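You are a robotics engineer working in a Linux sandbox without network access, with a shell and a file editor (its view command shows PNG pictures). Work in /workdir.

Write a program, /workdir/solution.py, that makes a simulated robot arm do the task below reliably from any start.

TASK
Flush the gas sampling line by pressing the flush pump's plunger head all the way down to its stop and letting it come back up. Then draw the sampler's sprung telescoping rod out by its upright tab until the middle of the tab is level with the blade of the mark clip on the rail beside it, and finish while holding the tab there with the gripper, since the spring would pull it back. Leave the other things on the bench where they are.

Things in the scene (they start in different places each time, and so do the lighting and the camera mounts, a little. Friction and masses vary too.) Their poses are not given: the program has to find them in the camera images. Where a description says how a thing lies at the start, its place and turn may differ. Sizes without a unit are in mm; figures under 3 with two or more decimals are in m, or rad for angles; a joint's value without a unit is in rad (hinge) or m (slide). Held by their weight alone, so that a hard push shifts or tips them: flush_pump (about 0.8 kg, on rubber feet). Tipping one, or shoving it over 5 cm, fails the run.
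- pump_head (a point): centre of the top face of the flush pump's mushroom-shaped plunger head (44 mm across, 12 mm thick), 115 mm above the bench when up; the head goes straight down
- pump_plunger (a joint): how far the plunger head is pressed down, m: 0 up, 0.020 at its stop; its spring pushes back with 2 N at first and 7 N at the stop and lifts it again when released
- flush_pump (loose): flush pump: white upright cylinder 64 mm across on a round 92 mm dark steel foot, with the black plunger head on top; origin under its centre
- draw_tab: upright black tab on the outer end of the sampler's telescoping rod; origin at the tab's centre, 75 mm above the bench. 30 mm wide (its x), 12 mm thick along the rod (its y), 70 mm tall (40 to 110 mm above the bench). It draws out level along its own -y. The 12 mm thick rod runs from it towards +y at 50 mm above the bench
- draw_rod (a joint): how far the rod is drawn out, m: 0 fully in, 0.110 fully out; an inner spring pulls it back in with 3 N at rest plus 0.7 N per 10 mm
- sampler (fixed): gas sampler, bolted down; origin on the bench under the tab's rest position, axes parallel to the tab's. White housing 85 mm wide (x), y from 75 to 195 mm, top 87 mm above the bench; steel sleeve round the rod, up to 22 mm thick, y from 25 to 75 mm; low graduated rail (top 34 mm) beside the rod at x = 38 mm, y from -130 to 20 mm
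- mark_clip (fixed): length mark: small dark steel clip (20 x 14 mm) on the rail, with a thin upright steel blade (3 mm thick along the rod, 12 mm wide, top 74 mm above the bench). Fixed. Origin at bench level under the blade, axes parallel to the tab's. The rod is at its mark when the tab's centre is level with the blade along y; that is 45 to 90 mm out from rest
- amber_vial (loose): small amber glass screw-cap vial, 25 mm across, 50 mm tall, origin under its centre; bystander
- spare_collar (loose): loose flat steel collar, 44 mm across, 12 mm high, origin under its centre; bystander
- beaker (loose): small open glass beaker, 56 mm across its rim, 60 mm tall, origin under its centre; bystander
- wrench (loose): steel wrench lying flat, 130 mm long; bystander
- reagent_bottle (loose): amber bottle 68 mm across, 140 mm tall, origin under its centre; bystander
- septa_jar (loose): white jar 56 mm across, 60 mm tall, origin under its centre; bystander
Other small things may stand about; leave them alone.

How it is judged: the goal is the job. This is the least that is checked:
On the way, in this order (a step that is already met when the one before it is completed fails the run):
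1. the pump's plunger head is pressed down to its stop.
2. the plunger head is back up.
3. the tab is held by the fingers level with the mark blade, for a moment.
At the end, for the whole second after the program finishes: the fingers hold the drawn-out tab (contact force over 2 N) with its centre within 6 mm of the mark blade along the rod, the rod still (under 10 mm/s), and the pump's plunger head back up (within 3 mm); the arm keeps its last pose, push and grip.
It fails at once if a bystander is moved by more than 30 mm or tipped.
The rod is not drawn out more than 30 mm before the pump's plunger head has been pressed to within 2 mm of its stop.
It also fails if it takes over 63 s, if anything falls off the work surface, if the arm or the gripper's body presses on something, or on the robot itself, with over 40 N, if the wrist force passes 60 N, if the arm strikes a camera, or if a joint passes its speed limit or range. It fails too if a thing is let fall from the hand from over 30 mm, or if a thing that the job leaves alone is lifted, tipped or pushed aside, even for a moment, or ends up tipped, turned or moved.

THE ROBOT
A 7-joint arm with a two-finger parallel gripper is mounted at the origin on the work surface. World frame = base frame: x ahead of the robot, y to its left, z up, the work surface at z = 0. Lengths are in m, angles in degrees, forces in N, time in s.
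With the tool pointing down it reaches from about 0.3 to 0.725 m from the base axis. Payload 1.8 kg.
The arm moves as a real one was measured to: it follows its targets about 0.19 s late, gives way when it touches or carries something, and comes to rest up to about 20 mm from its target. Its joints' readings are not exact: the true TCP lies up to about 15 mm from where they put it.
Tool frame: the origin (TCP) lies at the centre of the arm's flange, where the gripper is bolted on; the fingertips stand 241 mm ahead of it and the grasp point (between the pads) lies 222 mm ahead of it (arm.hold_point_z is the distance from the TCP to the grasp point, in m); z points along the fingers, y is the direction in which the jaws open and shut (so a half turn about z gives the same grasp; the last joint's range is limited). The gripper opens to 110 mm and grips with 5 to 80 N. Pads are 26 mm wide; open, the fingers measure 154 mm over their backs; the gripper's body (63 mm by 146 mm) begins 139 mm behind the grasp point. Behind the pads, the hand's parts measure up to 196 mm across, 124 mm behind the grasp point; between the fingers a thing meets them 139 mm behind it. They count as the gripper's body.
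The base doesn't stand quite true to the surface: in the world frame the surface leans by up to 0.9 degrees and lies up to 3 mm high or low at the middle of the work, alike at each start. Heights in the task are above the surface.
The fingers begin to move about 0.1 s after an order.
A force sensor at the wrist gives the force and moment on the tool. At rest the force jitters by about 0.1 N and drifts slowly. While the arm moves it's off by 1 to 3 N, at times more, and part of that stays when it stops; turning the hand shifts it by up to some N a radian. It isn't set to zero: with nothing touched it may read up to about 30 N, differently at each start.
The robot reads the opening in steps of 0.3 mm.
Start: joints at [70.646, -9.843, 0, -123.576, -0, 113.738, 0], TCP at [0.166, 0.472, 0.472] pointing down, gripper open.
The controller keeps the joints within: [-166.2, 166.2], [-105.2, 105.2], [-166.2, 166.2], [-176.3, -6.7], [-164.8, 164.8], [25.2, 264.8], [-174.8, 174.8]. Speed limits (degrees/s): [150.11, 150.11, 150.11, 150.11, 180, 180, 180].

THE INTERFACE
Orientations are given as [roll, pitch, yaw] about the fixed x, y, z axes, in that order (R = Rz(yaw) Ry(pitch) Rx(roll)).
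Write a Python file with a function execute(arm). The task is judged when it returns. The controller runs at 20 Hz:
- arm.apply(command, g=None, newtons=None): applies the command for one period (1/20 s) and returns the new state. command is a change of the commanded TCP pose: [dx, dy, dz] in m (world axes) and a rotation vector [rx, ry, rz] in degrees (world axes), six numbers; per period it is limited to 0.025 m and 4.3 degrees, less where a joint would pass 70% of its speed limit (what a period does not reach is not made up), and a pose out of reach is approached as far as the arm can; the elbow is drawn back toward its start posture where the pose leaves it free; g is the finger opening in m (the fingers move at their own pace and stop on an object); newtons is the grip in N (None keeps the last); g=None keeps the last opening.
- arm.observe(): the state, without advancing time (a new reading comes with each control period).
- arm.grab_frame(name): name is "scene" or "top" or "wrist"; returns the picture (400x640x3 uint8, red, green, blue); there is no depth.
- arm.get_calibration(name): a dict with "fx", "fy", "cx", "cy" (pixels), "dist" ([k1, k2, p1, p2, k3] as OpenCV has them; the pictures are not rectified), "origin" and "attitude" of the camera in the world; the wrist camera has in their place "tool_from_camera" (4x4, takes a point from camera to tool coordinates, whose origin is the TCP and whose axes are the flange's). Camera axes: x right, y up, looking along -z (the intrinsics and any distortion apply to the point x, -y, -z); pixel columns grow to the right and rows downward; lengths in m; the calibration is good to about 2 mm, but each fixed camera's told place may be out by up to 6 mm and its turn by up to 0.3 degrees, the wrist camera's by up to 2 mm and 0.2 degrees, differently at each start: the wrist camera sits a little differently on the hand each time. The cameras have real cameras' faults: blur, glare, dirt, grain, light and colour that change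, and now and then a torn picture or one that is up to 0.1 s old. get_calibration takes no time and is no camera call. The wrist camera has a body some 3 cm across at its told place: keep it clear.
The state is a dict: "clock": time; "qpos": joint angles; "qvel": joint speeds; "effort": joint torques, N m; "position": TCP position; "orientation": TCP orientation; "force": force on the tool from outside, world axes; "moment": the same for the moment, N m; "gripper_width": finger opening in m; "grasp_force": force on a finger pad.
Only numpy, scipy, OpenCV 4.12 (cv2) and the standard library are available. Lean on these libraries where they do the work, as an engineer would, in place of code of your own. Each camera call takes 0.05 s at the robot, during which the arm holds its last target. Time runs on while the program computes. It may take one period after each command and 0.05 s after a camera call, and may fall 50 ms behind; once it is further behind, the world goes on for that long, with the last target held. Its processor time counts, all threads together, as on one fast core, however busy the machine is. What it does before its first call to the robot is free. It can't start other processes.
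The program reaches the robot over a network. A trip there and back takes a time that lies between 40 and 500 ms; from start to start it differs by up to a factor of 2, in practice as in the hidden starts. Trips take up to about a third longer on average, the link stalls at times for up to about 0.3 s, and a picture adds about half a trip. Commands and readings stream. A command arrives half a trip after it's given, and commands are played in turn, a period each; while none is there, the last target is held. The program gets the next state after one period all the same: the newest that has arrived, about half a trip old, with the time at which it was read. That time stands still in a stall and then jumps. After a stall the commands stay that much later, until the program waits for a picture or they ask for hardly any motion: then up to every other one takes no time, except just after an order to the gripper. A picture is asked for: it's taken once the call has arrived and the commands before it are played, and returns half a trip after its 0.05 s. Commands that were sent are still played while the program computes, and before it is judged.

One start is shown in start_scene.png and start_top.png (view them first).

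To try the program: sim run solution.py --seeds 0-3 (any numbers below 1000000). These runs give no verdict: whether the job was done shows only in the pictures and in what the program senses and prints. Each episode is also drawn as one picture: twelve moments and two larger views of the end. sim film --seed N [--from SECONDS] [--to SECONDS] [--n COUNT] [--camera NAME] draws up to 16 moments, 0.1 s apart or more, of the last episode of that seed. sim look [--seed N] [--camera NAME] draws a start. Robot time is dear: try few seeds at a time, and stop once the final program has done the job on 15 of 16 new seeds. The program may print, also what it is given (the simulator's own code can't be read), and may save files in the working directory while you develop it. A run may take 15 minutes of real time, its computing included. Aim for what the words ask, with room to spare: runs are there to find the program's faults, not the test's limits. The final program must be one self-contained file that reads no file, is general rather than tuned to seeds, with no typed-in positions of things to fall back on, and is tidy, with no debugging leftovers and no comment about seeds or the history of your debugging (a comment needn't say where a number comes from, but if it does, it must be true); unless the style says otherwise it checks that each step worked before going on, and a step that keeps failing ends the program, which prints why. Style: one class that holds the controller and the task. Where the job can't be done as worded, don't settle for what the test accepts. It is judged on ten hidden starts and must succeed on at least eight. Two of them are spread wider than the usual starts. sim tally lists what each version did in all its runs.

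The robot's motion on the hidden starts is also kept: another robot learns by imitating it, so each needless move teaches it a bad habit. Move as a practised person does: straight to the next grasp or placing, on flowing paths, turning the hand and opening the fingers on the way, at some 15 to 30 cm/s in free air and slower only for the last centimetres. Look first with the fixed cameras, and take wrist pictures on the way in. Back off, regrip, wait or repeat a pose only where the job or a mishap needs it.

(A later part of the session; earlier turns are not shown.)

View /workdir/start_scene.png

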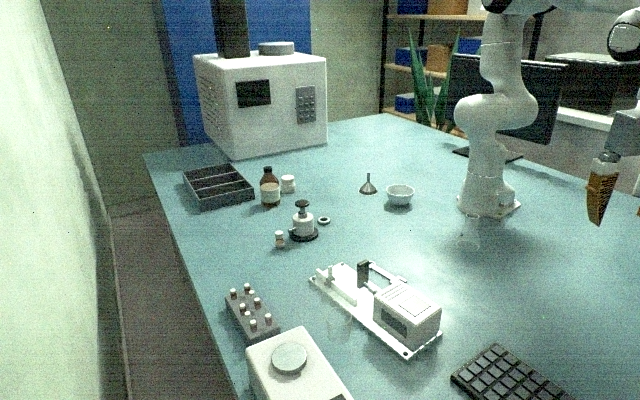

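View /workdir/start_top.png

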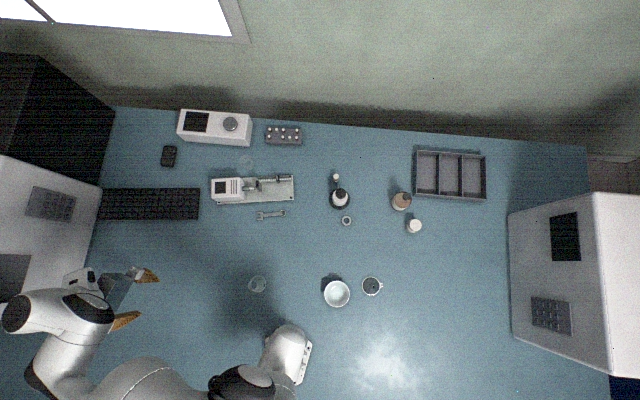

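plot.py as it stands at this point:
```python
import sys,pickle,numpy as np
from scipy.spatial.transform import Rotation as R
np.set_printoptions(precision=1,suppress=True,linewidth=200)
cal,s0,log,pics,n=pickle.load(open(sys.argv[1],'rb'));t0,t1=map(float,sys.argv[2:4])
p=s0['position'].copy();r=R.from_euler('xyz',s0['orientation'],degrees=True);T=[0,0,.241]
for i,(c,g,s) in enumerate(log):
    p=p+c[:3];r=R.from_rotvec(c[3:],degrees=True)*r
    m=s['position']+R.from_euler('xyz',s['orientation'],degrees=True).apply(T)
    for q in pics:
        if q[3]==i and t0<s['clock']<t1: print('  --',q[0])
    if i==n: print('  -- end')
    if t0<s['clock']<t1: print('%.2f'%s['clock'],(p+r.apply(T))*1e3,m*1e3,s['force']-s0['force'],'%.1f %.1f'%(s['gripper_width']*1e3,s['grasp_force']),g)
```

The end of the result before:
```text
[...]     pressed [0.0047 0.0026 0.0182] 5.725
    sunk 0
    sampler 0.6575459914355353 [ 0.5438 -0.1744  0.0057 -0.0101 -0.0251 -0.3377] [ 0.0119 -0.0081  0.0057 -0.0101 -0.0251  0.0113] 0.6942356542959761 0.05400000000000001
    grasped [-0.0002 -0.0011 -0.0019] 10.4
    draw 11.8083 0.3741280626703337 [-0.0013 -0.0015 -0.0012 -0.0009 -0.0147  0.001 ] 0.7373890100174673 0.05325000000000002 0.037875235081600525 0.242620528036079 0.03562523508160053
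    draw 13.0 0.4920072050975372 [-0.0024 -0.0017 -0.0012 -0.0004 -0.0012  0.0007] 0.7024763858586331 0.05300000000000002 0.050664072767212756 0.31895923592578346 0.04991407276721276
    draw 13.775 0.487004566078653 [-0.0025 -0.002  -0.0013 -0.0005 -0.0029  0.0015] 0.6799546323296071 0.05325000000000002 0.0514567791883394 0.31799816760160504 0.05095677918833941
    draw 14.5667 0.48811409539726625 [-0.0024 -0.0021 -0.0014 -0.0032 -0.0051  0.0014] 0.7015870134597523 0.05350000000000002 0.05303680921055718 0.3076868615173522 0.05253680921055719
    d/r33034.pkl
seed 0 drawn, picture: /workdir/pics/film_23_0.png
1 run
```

```bash
cd /workdir; python3 plot.py d/r33034.pkl 3.6 20; cat > show.py <<'E'
import sys,pickle,cv2,numpy as np
cal,s0,log,pics,n=pickle.load(open(sys.argv[1],'rb'))
w=[p[1][...,::-1] for p in pics if p[0]=='wrist']
w=w[:3]+[cv2.resize(w[-1][100:300,200:520],None,fx=2,fy=2)]
cv2.imwrite('m.png',np.vstack([np.hstack(w[:2]),np.hstack(w[2:])]))
E
python3 show.py d/r33034.pkl
```

View /workdir/m.png

View /workdir/pics/film_23_0.png

```text
  -- wrist
3.62 [546.  302.7 170. ] [545.6 294.  166.4] [ 0.3 -0.5 -0.9] 0.6 0.0 None
3.67 [548.  304.1 169.5] [545.6 294.8 166.6] [-0.  -0.4 -0.2] 0.6 0.0 None
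3.72 [551.  305.6 168.4] [545.6 295.4 166.9] [ 0.2 -0.3 -0.1] 0.6 0.0 None
3.77 [555.2 307.2 166.6] [545.5 296.2 167.2] [ 0.4 -0.3  0.1] 0.6 0.0 None
3.83 [560.4 309.  164.1] [545.5 296.6 167.3] [ 0.7 -0.3  0.1] 0.6 0.0 None
3.88 [566.5 311.  161. ] [545.5 296.9 167.5] [ 0.5 -0.3  0. ] 0.6 0.0 None
3.92 [572.5 312.9 157.6] [545.6 297.3 167.6] [-0.  -0.3 -0.3] 0.6 0.0 None
3.98 [578.4 314.8 153.9] [546.  297.9 167.9] [-0.3 -0.5 -0. ] 0.6 0.0 None
4.03 [583.8 316.4 149.5] [547.  298.8 168. ] [-0.6  0.3  0.3] 0.6 0.0 None
4.08 [587.9 317.7 143.7] [548.8 300.  168. ] [ 0.1 -0.8  1. ] 0.6 0.0 None
4.12 [588.2 317.8 137.5] [551.5 301.4 167.5] [-0.2 -1.6  0.1] 0.6 0.0 None
4.17 [588.3 317.9 132.5] [555.2 303.  166.5] [-0.3 -1.4  0.8] 0.6 0.0 None
4.22 [588.4 317.9 128.6] [559.8 304.6 164.7] [ 0.1 -1.5  1.2] 0.6 0.0 None
4.28 [588.6 318.  126. ] [564.9 306.1 162.1] [ 0.4 -0.6  1.6] 0.6 0.0 None
4.33 [588.7 318.1 123.8] [570.2 307.6 158.6] [-0.5 -0.1  1.1] 0.6 0.0 None
4.38 [588.9 318.3 121.6] [575.2 308.8 154.1] [-0.3  1.3  1. ] 0.6 0.0 None
4.42 [589.2 318.4 119.5] [578.3 309.3 149.5] [-0.2  0.5  0.9] 0.6 0.0 None
4.47 [589.5 318.7 117.4] [580.9 309.3 142.1] [ 1.7  1.  -0.9] 0.6 0.0 None
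4.53 [589.9 319.1 115.6] [581.7 308.9 135.6] [ 1.5  0.9 -1. ] 0.6 0.0 None
4.58 [589.9 319.1 113.6] [582.1 308.7 129.6] [ 0.8  0.1 -1.3] 0.6 0.0 None
4.62 [589.9 319.1 111.6] [582.3 308.8 124.7] [ 1.5 -0.8 -0.7] 0.6 0.0 None
4.67 [589.9 319.1 109.6] [582.3 309.  121.4] [ 0.6 -1.2 -1.3] 0.6 0.0 None
4.72 [589.9 319.1 107.6] [582.4 309.6 118. ] [ 0.5 -0.9  1.1] 0.6 1.0 None
4.78 [589.9 319.1 105.6] [582.5 309.8 116.4] [-0.2 -1.7  1.6] 0.6 1.1 None
4.83 [589.9 319.1 103.6] [582.5 309.8 115.8] [-0.1 -1.4  1.7] 0.6 1.2 None
4.88 [589.9 319.1 101.6] [582.5 309.8 115.6] [-0.4 -1.7  2.4] 0.6 1.2 None
4.92 [589.9 319.1  99.6] [582.5 309.9 115.4] [-0.4 -1.6  2.6] 0.6 1.2 None
4.97 [589.9 319.1  97.6] [582.6 310.  115.2] [-0.5 -1.8  2.5] 0.6 1.2 None
5.03 [589.9 319.1  95.6] [582.8 310.3 114.7] [-0.4 -1.7  2.7] 0.6 1.3 None
5.08 [589.9 319.1  93.6] [583.  310.6 113.9] [-0.5 -2.2  2.6] 0.6 1.4 None
5.12 [589.9 319.1  91.6] [583.1 310.8 112.7] [-1.6 -2.   3. ] 0.6 1.6 None
5.17 [589.9 319.1  89.6] [583.3 311.1 111.4] [-1.1 -3.2  3.3] 0.6 1.7 None
5.22 [589.9 319.1  87.6] [583.4 311.2 109.8] [-0.3 -3.   4.2] 0.6 1.9 None
5.27 [589.9 319.1  85.6] [583.5 311.3 108.4] [-0.6 -3.3  4.3] 0.6 2.1 None
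5.33 [589.9 319.1  83.6] [583.5 311.3 106.5] [-1.3 -2.4  3.9] 0.6 2.3 None
5.38 [589.9 319.1  81.6] [583.5 311.3 104.9] [-1.4 -2.3  5.2] 0.6 2.5 None
5.42 [589.9 319.1  79.6] [583.5 311.3 103.4] [-1.6 -2.7  5.2] 0.6 2.7 None
5.47 [589.9 319.1  77.6] [583.5 311.3 101.9] [-1.5 -2.9  6. ] 0.6 2.9 None
5.53 [589.9 319.1  75.6] [583.5 311.3 100.5] [-1.5 -3.2  6.6] 0.6 3.0 None
5.58 [589.9 319.1  73.6] [583.5 311.3  99.2] [-1.8 -3.1  6.9] 0.6 3.2 None
5.62 [589.9 319.1  71.6] [583.5 311.3  98. ] [-1.9 -3.   6.9] 0.6 3.4 None
5.67 [589.9 319.1  69.6] [583.6 311.3  97.1] [-2.6 -3.8 13.6] 0.6 7.4 None
5.72 [589.9 319.1  67.6] [583.6 311.4  97.2] [-3.  -4.3 12.1] 0.6 5.7 None
5.78 [589.9 319.   68.7] [583.6 311.3  97.1] [-2.9 -4.1 12.9] 0.6 6.4 None
5.83 [589.9 318.9  71. ] [583.6 311.4  97. ] [-3.1 -4.2 13.6] 0.6 6.9 None
5.88 [589.8 318.6  74.7] [583.6 311.4  97. ] [-3.3 -4.3 14.5] 0.6 7.1 None
5.92 [589.7 317.6  79.6] [583.6 311.4  96.8] [-3.5 -4.4 15.9] 0.6 7.8 None
5.97 [589.3 315.7  85.7] [583.6 311.4  96.7] [-3.9 -4.7 16.9] 0.6 8.4 None
6.03 [588.7 312.5  92.6] [583.6 311.4  96.7] [-4.1 -4.5 17.9] 0.6 8.9 None
6.08 [587.8 307.5 100. ] [583.6 311.4  96.6] [-4.2 -4.5 18.2] 0.6 9.1 None
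6.12 [586.6 300.6 107.5] [583.7 311.4  96.7] [-4.2 -4.3 16.6] 0.6 8.4 None
6.17 [585.  291.7 114.8] [583.7 311.4  96.9] [-4.3 -4.3 14.9] 0.6 7.4 None
6.22 [583.1 280.9 121.8] [583.9 311.3  97.2] [-4.4 -4.1 12.2] 0.6 6.1 None
6.28 [580.9 268.9 128.1] [584.  311.3  97.5] [-4.4 -2.9  8.9] 0.6 4.5 None
6.33 [578.6 256.5 133.5] [584.2 311.1  97.9] [-3.8 -1.2  6.5] 0.6 3.1 None
6.38 [576.4 243.8 138.1] [584.6 310.8  98.7] [-2.8  0.4  4.9] 0.6 3.0 None
6.42 [574.  230.8 142.2] [585.1 310.4 100.3] [-3.7  2.3  3.6] 0.6 2.7 None
6.47 [571.7 217.8 145.8] [586.5 308.8 104.4] [-1.9  2.9  3.5] 0.6 2.2 None
6.53 [569.3 204.6 148.9] [587.9 305.7 109.3] [-1.3  1.6  2.4] 0.6 1.6 None
6.58 [566.9 191.4 151.7] [589.4 300.1 114.9] [-1.1  2.1  1.8] 0.6 0.8 None
6.62 [564.5 178.  154.2] [590.6 291.2 120.4] [-0.1  1.9  0.8] 0.6 0.0 None
6.67 [562.1 164.7 156.4] [591.3 279.  125.5] [1.3 0.4 1.1] 0.6 0.0 0.046
6.72 [559.7 151.3 158.4] [591.6 267.3 129.3] [ 2.5 -0.7  2.1] 0.6 0.0 0.046
6.78 [557.3 137.9 160.2] [591.1 249.4 134.4] [ 0.3 -0.6 -0.3] 0.6 0.0 0.046
6.82 [554.9 124.5 161.8] [590.3 236.4 137.8] [ 1.5 -1.4 -0.1] 0.6 0.0 0.046
6.88 [552.4 111.  163.2] [588.4 218.2 142.2] [ 2.2 -1.2  2.6] 0.6 0.0 0.046
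6.92 [550.   97.5 164.5] [586.5 205.6 145. ] [-1.4 -0.3  2. ] 0.6 0.0 0.046
6.97 [547.6  84.1 165.6] [583.8 190.9 148.2] [ 1.  -0.7  0.9] 7.3 0.0 0.046
7.03 [545.2  70.6 166.6] [580.2 174.4 151.4] [ 0.7 -1.6  0.9] 26.5 0.0 0.046
7.08 [542.7  57.1 167.5] [576.9 160.6 153.7] [ 0.4 -0.6  1.7] 39.2 0.0 0.046
7.12 [540.3  43.6 168.2] [573.4 147.1 155.8] [-0.4  0.6  2.2] 43.7 0.0 0.046
7.17 [537.9  30.  168.9] [570.  133.7 157.6] [-0.5  0.5  1.4] 45.1 0.0 0.046
7.22 [535.4  16.5 169.4] [567.1 122.4 158.9] [-0.1  1.1 -0.1] 45.7 0.0 0.046
7.28 [533.    3.  169.9] [563.2 106.7 160.4] [-0.1 -1.2 -1. ] 46.0 0.0 0.046
7.33 [530.6 -10.5 170.3] [559.9  93.  161.6] [2.  0.4 0.1] 46.0 0.0 0.046
7.38 [528.1 -24.  170.6] [556.7  79.3 162.6] [ 1.2 -0.1 -0. ] 46.0 0.0 0.046
7.42 [525.7 -37.6 170.8] [553.6  65.5 163.5] [-1.   0.8  1. ] 46.0 0.0 0.046
7.47 [523.3 -51.1 171. ] [550.5  51.7 164.3] [-0.4  0.7  0.4] 46.0 0.0 0.046
7.53 [520.8 -64.6 171. ] [547.5  37.9 165. ] [ 0.8  0.6 -0.1] 46.0 0.0 0.046
7.58 [518.4 -78.2 171.1] [544.4  24.2 165.6] [ 1.6  0.1 -1.8] 46.0 0.0 0.046
7.62 [516.  -91.3 171. ] [541.4  10.4 166.1] [-0.4 -0.5 -1.5] 46.0 0.0 0.046
7.67 [ 513.9 -103.1  171. ] [538.4  -3.2 166.6] [-1.4 -0.7 -0.5] 46.0 0.0 0.046
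7.72 [ 512.  -113.6  170.9] [535.4 -16.8 167. ] [-0.8  0.8 -1.2] 46.0 0.0 0.046
7.77 [ 510.3 -122.9  170.8] [532.9 -28.2 167.3] [-0.7  0.2  0.3] 46.0 0.0 0.046
7.83 [ 508.9 -130.8  170.6] [529.4 -43.9 167.6] [ 1.3  0.9 -0.8] 46.0 0.0 0.046
7.88 [ 507.7 -137.4  170.5] [526.4 -57.4 167.8] [1.  0.9 1.5] 46.0 0.0 0.046
7.92 [ 506.8 -142.7  170.4] [524.  -68.5 167.9] [-0.1  2.2  2. ] 46.0 0.0 0.046
7.97 [ 506.  -146.7  170.4] [521.1 -81.5 168. ] [ 0.4 -0.7  0.6] 46.0 0.0 0.046
8.03 [ 505.6 -149.3  170.3] [517.9 -95.9 168. ] [ 0.2 -0.9 -1.8] 46.0 0.0 0.046
8.07 [ 505.3 -151.1  170.3] [ 515.3 -107.2  168. ] [ 0.2  0.1 -0.4] 46.0 0.0 0.046
  -- scene
  -- wrist
8.90 [ 506.1 -152.2  170.1] [ 504.4 -149.9  167.9] [ 0.5 -0.8 -0.1] 46.0 0.0 None
8.95 [ 508.  -153.7  169.4] [ 504.4 -149.9  167.9] [ 0.5 -0.7 -0. ] 46.0 0.0 None
8.99 [ 511.1 -155.7  168.1] [ 504.4 -149.9  167.9] [ 0.6 -0.8  0.1] 46.0 0.0 None
9.05 [ 515.3 -158.1  166. ] [ 504.4 -149.9  167.9] [ 0.5 -0.9 -0. ] 46.0 0.0 None
9.10 [ 520.5 -160.8  163.2] [ 504.4 -149.9  167.9] [ 0.5 -0.7 -0. ] 46.0 0.0 None
9.15 [ 526.3 -163.8  159.5] [ 504.4 -149.9  167.9] [ 0.6 -0.8 -0. ] 46.0 0.0 None
9.20 [ 531.8 -166.6  155.2] [ 504.4 -149.9  167.9] [ 0.6 -0.8 -0.1] 46.0 0.0 None
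9.24 [ 536.8 -169.1  150.2] [ 504.5 -150.   168. ] [ 0.5 -0.6 -0.2] 46.0 0.0 None
9.30 [ 540.9 -171.3  144.2] [ 505.  -150.5  168. ] [ 0.3 -0.7  0.1] 46.0 0.0 None
9.35 [ 543.3 -172.6  137.2] [ 505.8 -151.6  167.7] [ 0.5 -0.3  0.1] 46.0 0.0 None
9.40 [ 543.8 -173.   129.7] [ 507.4 -153.5  166.9] [-1.3 -0.5  1.4] 46.0 0.0 None
9.44 [ 544.1 -173.4  122. ] [ 509.4 -155.7  165.9] [-0.5  0.   1.8] 46.0 0.0 None
9.45 [ 544.7 -173.6  114.3] [ 509.9 -156.2  165.6] [-0.1 -0.4  1.5] 46.0 0.0 None
9.55 [ 545.8 -174.2  106.5] [ 517.2 -162.   160.7] [ 0.6 -0.8  0.1] 46.0 0.0 None
9.60 [ 546.4 -174.2  100.1] [ 521.5 -164.8  156.7] [ 2.2 -2.   2.9] 46.0 0.0 None
9.65 [ 547.1 -174.3   95.1] [ 525.7 -167.4  151.4] [ 2.2 -2.3  1.4] 46.0 0.0 None
9.70 [ 547.7 -174.3   91.5] [ 529.2 -169.5  144.9] [ 1.4 -0.7  0.1] 46.0 0.0 None
9.75 [ 548.3 -174.3   89.2] [ 531.6 -171.2  137.7] [ 1.  -1.8  0.5] 46.0 0.0 None
9.80 [ 548.8 -174.2   87.1] [ 533.4 -172.3  130. ] [ 0.7 -0.9  0.7] 46.0 0.0 None
9.85 [ 549.2 -174.1   85.1] [ 534.8 -173.   122.2] [ 0.2 -1.   0.7] 46.0 0.0 None
9.90 [ 549.5 -174.    83.2] [ 536.2 -173.5  114.6] [-0.6 -0.2 -0.8] 46.0 0.0 None
9.95 [ 549.7 -173.9   82.2] [ 537.5 -174.   107.4] [ 0.1 -0.3 -1.2] 46.0 0.0 None
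10.00 [ 549.7 -173.9   82.2] [ 538.5 -174.3  100.8] [ 0.6  0.5 -1.3] 46.0 0.0 0.0
10.05 [ 549.7 -173.9   82.2] [ 539.3 -174.5   95.1] [ 0.6  0.5 -1.1] 46.0 0.0 0.0
10.10 [ 549.7 -173.9   82.2] [ 539.9 -174.7   90.4] [ 1.5 -0.8 -0.7] 46.0 0.0 0.0
10.15 [ 549.7 -173.9   82.2] [ 540.4 -174.7   86.8] [ 0.7  0.2 -1.3] 46.0 0.0 0.0
10.19 [ 549.7 -173.9   82.2] [ 540.8 -174.7   84.5] [ 0.2  0.1 -0.3] 46.0 0.0 0.0
10.25 [ 549.7 -173.9   82.2] [ 541.3 -174.6   82.4] [-0.2 -0.6 -0.4] 46.0 0.0 0.0
10.30 [ 549.7 -173.9   82.2] [ 541.6 -174.5   81.3] [ 0.7 -1.2 -0.1] 41.2 0.0 0.0
10.35 [ 549.7 -173.9   82.2] [ 541.9 -174.4   80.8] [ 0.6 -1.2 -0.5] 26.2 0.0 0.0
10.40 [ 549.7 -173.9   82.2] [ 542.  -174.2   80.7] [-0.3 -1.4  1. ] 10.4 32.1 0.0
10.45 [ 549.4 -174.7   82.2] [ 542.  -174.3   80.6] [-0.6 -0.   2. ] 10.4 30.0 None
10.49 [ 548.7 -176.6   82.3] [ 542.1 -174.2   80.6] [-1.4 -0.8  3.2] 10.4 30.0 None
10.54 [ 547.6 -179.7   82.3] [ 542.1 -174.3   80.6] [-1.9 -0.3  4.2] 10.4 30.0 None
10.60 [ 546.2 -183.9   82.3] [ 542.1 -174.2   80.6] [-2.1 -0.4  4.2] 10.4 30.0 None
10.65 [ 544.6 -188.4   82.4] [ 542.1 -174.2   80.6] [-2.2 -0.6  4.4] 10.4 30.0 None
10.70 [ 543.  -192.9   82.4] [ 542.1 -174.2   80.6] [-2.1 -0.5  4.3] 10.4 30.0 None
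10.75 [ 541.5 -197.3   82.5] [ 542.1 -174.2   80.6] [-2.3 -0.2  4.3] 10.4 30.0 None
10.80 [ 539.9 -201.8   82.5] [ 542.1 -174.3   80.6] [-2.1  0.6  4.1] 10.4 30.0 None
10.85 [ 538.3 -206.3   82.6] [ 542.1 -174.4   80.6] [-1.6  2.1  3.9] 10.4 30.0 None
10.90 [ 536.7 -210.7   82.6] [ 542.  -174.6   80.6] [-0.8  3.3  3.8] 10.4 30.0 None
10.95 [ 535.4 -214.5   82.7] [ 541.8 -175.2   80.6] [-0.7  3.7  3.8] 10.4 30.0 None
11.00 [ 534.5 -217.    82.7] [ 541.4 -176.7   80.6] [-1.5  4.4  3.7] 10.4 30.0 None
11.05 [ 533.9 -218.8   82.7] [ 540.6 -179.1   80.6] [-1.5  5.4  4.7] 10.4 30.0 None
11.10 [ 533.3 -220.6   82.7] [ 539.4 -182.4   80.6] [-3.4  4.6  4.5] 10.4 30.0 None
11.15 [ 532.6 -222.4   82.8] [ 538.  -186.2   80.7] [-4.2  5.8  4.4] 10.4 30.0 None
11.20 [ 532.  -224.1   82.8] [ 536.5 -190.4   80.7] [-4.5  6.8  4.1] 10.4 30.0 None
11.25 [ 531.8 -224.9   82.8] [ 534.9 -194.7   80.7] [-3.2  6.3  5.2] 10.4 30.0 None
11.30 [ 531.8 -224.9   82.8] [ 533.4 -198.8   80.7] [-3.8  4.9  5.3] 10.4 30.0 None
11.34 [ 531.8 -224.9   82.8] [ 532.3 -201.8   80.7] [-3.1  5.7  4.3] 10.4 30.0 None
11.40 [ 531.8 -224.9   82.8] [ 531.  -205.2   80.7] [-1.8  5.1  3.8] 10.4 30.0 None
11.45 [ 531.8 -224.9   82.8] [ 530.2 -207.3   80.7] [-1.3  4.9  3.1] 10.4 30.0 None
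  -- wrist
11.85 [ 531.5 -225.5   82.8] [ 529.  -210.4   80.7] [-0.4  5.   3.9] 10.4 30.1 None
11.91 [ 531.  -227.1   82.8] [ 529.  -210.3   80.7] [-0.3  5.1  3.9] 10.4 30.1 None
11.95 [ 530.4 -228.9   82.8] [ 529.  -210.3   80.7] [-0.1  5.   3.7] 10.4 30.1 None
12.01 [ 529.8 -230.6   82.8] [ 529.  -210.3   80.7] [-0.3  5.   3.6] 10.4 30.1 None
12.06 [ 529.1 -232.3   82.9] [ 529.  -210.3   80.7] [-0.3  5.2  3.7] 10.4 30.1 None
12.11 [ 528.5 -234.1   82.9] [ 529.  -210.2   80.7] [-0.3  5.1  3.8] 10.4 30.1 None
12.16 [ 527.9 -235.8   82.9] [ 529.  -210.3   80.7] [-0.1  5.7  3.7] 10.4 30.1 None
12.21 [ 527.3 -237.5   82.9] [ 529.  -210.4   80.7] [-0.   5.7  3.9] 10.4 30.1 None
12.26 [ 526.7 -239.3   82.9] [ 528.9 -210.7   80.7] [-0.2  6.6  3.8] 10.4 30.1 None
12.31 [ 526.1 -240.9   82.9] [ 528.6 -211.5   80.7] [-0.1  6.2  3.8] 10.4 30.1 None
12.36 [ 525.9 -241.5   83. ] [ 528.2 -212.6   80.7] [0.3 6.8 3.4] 10.4 30.1 None
12.41 [ 525.9 -241.5   83. ] [ 527.7 -214.    80.7] [-0.4  6.6  3.1] 10.4 30.1 None
12.46 [ 525.9 -241.5   83. ] [ 527.1 -215.5   80.7] [-0.   6.5  3.2] 10.4 30.1 None
12.51 [ 525.9 -241.5   83. ] [ 526.5 -217.2   80.8] [0.9 6.9 1.8] 10.4 30.1 None
12.55 [ 525.9 -241.5   83. ] [ 525.9 -218.6   80.8] [1.4 6.5 2.1] 10.4 30.1 None
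12.61 [ 525.9 -241.5   83. ] [ 525.2 -220.4   80.8] [1.8 6.5 0.8] 10.4 30.1 None
12.66 [ 525.9 -241.5   83. ] [ 524.7 -221.7   80.8] [2.5 5.1 0.3] 10.4 30.1 None
  -- wrist
13.05 [ 525.7 -242.2   83. ] [ 524.4 -223.    80.8] [1.  5.6 2.3] 10.7 30.1 None
13.09 [ 525.1 -243.8   83. ] [ 524.4 -223.    80.8] [0.9 5.7 2.5] 10.7 30.1 None
13.15 [ 524.9 -244.4   83. ] [ 524.4 -223.    80.8] [0.9 5.7 2.5] 10.7 30.1 None
13.20 [ 524.9 -244.4   83. ] [ 524.4 -223.    80.8] [0.8 5.7 2.7] 10.7 30.1 None
13.24 [ 524.9 -244.4   83. ] [ 524.4 -223.    80.8] [0.8 5.7 2.6] 10.7 30.1 None
13.30 [ 524.9 -244.4   83. ] [ 524.4 -223.    80.8] [0.8 5.7 2.5] 10.7 30.1 None
13.35 [ 524.9 -244.4   83. ] [ 524.4 -223.    80.8] [1.  6.3 2.7] 10.7 30.1 None
13.40 [ 524.9 -244.4   83. ] [ 524.3 -223.1   80.8] [0.9 6.4 2.7] 10.7 30.1 None
13.44 [ 524.9 -244.4   83. ] [ 524.3 -223.3   80.8] [0.5 6.8 3. ] 10.7 30.1 None
  -- wrist
13.83 [ 524.7 -244.9   83. ] [ 524.  -224.1   80.7] [-0.4  6.5  4. ] 10.7 30.2 None
13.88 [ 524.3 -246.1   83. ] [ 524.  -224.1   80.7] [-0.4  6.6  4.1] 10.7 30.2 None
13.93 [ 524.1 -246.6   83. ] [ 524.  -224.1   80.7] [-0.4  6.7  4.3] 10.7 30.2 None
13.98 [ 524.1 -246.6   83. ] [ 524.  -224.1   80.7] [-0.5  6.6  4.3] 10.7 30.2 None
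14.03 [ 524.1 -246.6   83. ] [ 524.  -224.1   80.7] [-0.5  6.7  4.3] 10.7 30.2 None
14.08 [ 524.1 -246.6   83. ] [ 524.  -224.1   80.7] [-0.5  6.8  4.3] 10.7 30.2 None
14.13 [ 524.1 -246.6   83. ] [ 524.  -224.1   80.7] [-0.5  7.   4.2] 10.7 30.2 None
14.18 [ 524.1 -246.6   83. ] [ 524.  -224.3   80.7] [-0.5  7.   4.3] 10.7 30.2 None
14.23 [ 524.1 -246.6   83. ] [ 523.8 -224.6   80.7] [-0.5  6.9  4.1] 10.7 30.2 None
  -- wrist
  -- end
14.62 [ 524.1 -246.6   83. ] [ 523.6 -225.4   80.7] [-0.7  6.6  4.4] 10.7 30.2 None
14.66 [ 524.1 -246.6   83. ] [ 523.6 -225.4   80.7] [-0.8  6.6  4.3] 10.7 30.2 None
14.72 [ 524.1 -246.6   83. ] [ 523.6 -225.4   80.7] [-0.7  6.6  4.4] 10.7 30.2 None
14.76 [ 524.1 -246.6   83. ] [ 523.6 -225.4   80.7] [-0.7  6.6  4.3] 10.7 30.2 None
14.82 [ 524.1 -246.6   83. ] [ 523.6 -225.4   80.7] [-0.7  6.6  4.4] 10.7 30.2 None
14.87 [ 524.1 -246.6   83. ] [ 523.6 -225.4   80.7] [-0.8  6.6  4.3] 10.7 30.2 None
14.92 [ 524.1 -246.6   83. ] [ 523.6 -225.4   80.7] [-0.7  6.4  4.4] 10.7 30.2 None
14.97 [ 524.1 -246.6   83. ] [ 523.6 -225.4   80.7] [-0.8  6.5  4.4] 10.7 30.2 None
15.02 [ 524.1 -246.6   83. ] [ 523.6 -225.4   80.7] [-0.9  6.4  4.3] 10.7 30.2 None
15.07 [ 524.1 -246.6   83. ] [ 523.6 -225.4   80.7] [-0.9  6.5  4.4] 10.7 30.2 None
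15.12 [ 524.1 -246.6   83. ] [ 523.6 -225.4   80.7] [-0.8  6.4  4.4] 10.7 30.2 None
15.16 [ 524.1 -246.6   83. ] [ 523.6 -225.4   80.7] [-1.   6.5  4.4] 10.7 30.2 None
15.22 [ 524.1 -246.6   83. ] [ 523.6 -225.4   80.7] [-0.9  6.4  4.4] 10.7 30.3 None
15.27 [ 524.1 -246.6   83. ] [ 523.6 -225.4   80.7] [-0.9  6.3  4.4] 10.7 30.3 None
15.32 [ 524.1 -246.6   83. ] [ 523.6 -225.4   80.7] [-0.9  6.2  4.4] 10.7 30.3 None
15.37 [ 524.1 -246.6   83. ] [ 523.6 -225.4   80.7] [-0.9  6.2  4.4] 10.7 30.3 None
15.41 [ 524.1 -246.6   83. ] [ 523.6 -225.4   80.7] [-0.9  6.1  4.6] 10.7 30.3 None
15.47 [ 524.1 -246.6   83. ] [ 523.6 -225.3   80.7] [-0.9  6.2  4.4] 10.7 30.3 None
15.52 [ 524.1 -246.6   83. ] [ 523.6 -225.3   80.7] [-1.1  6.1  4.5] 10.7 30.3 None
15.57 [ 524.1 -246.6   83. ] [ 523.6 -225.3   80.7] [-0.9  6.1  4.4] 10.7 30.3 None
15.62 [ 524.1 -246.6   83. ] [ 523.6 -225.3   80.7] [-0.7  6.1  4.5] 10.7 30.3 None
15.67 [ 524.1 -246.6   83. ] [ 523.6 -225.2   80.7] [-0.8  6.2  4.4] 10.7 30.3 None
```

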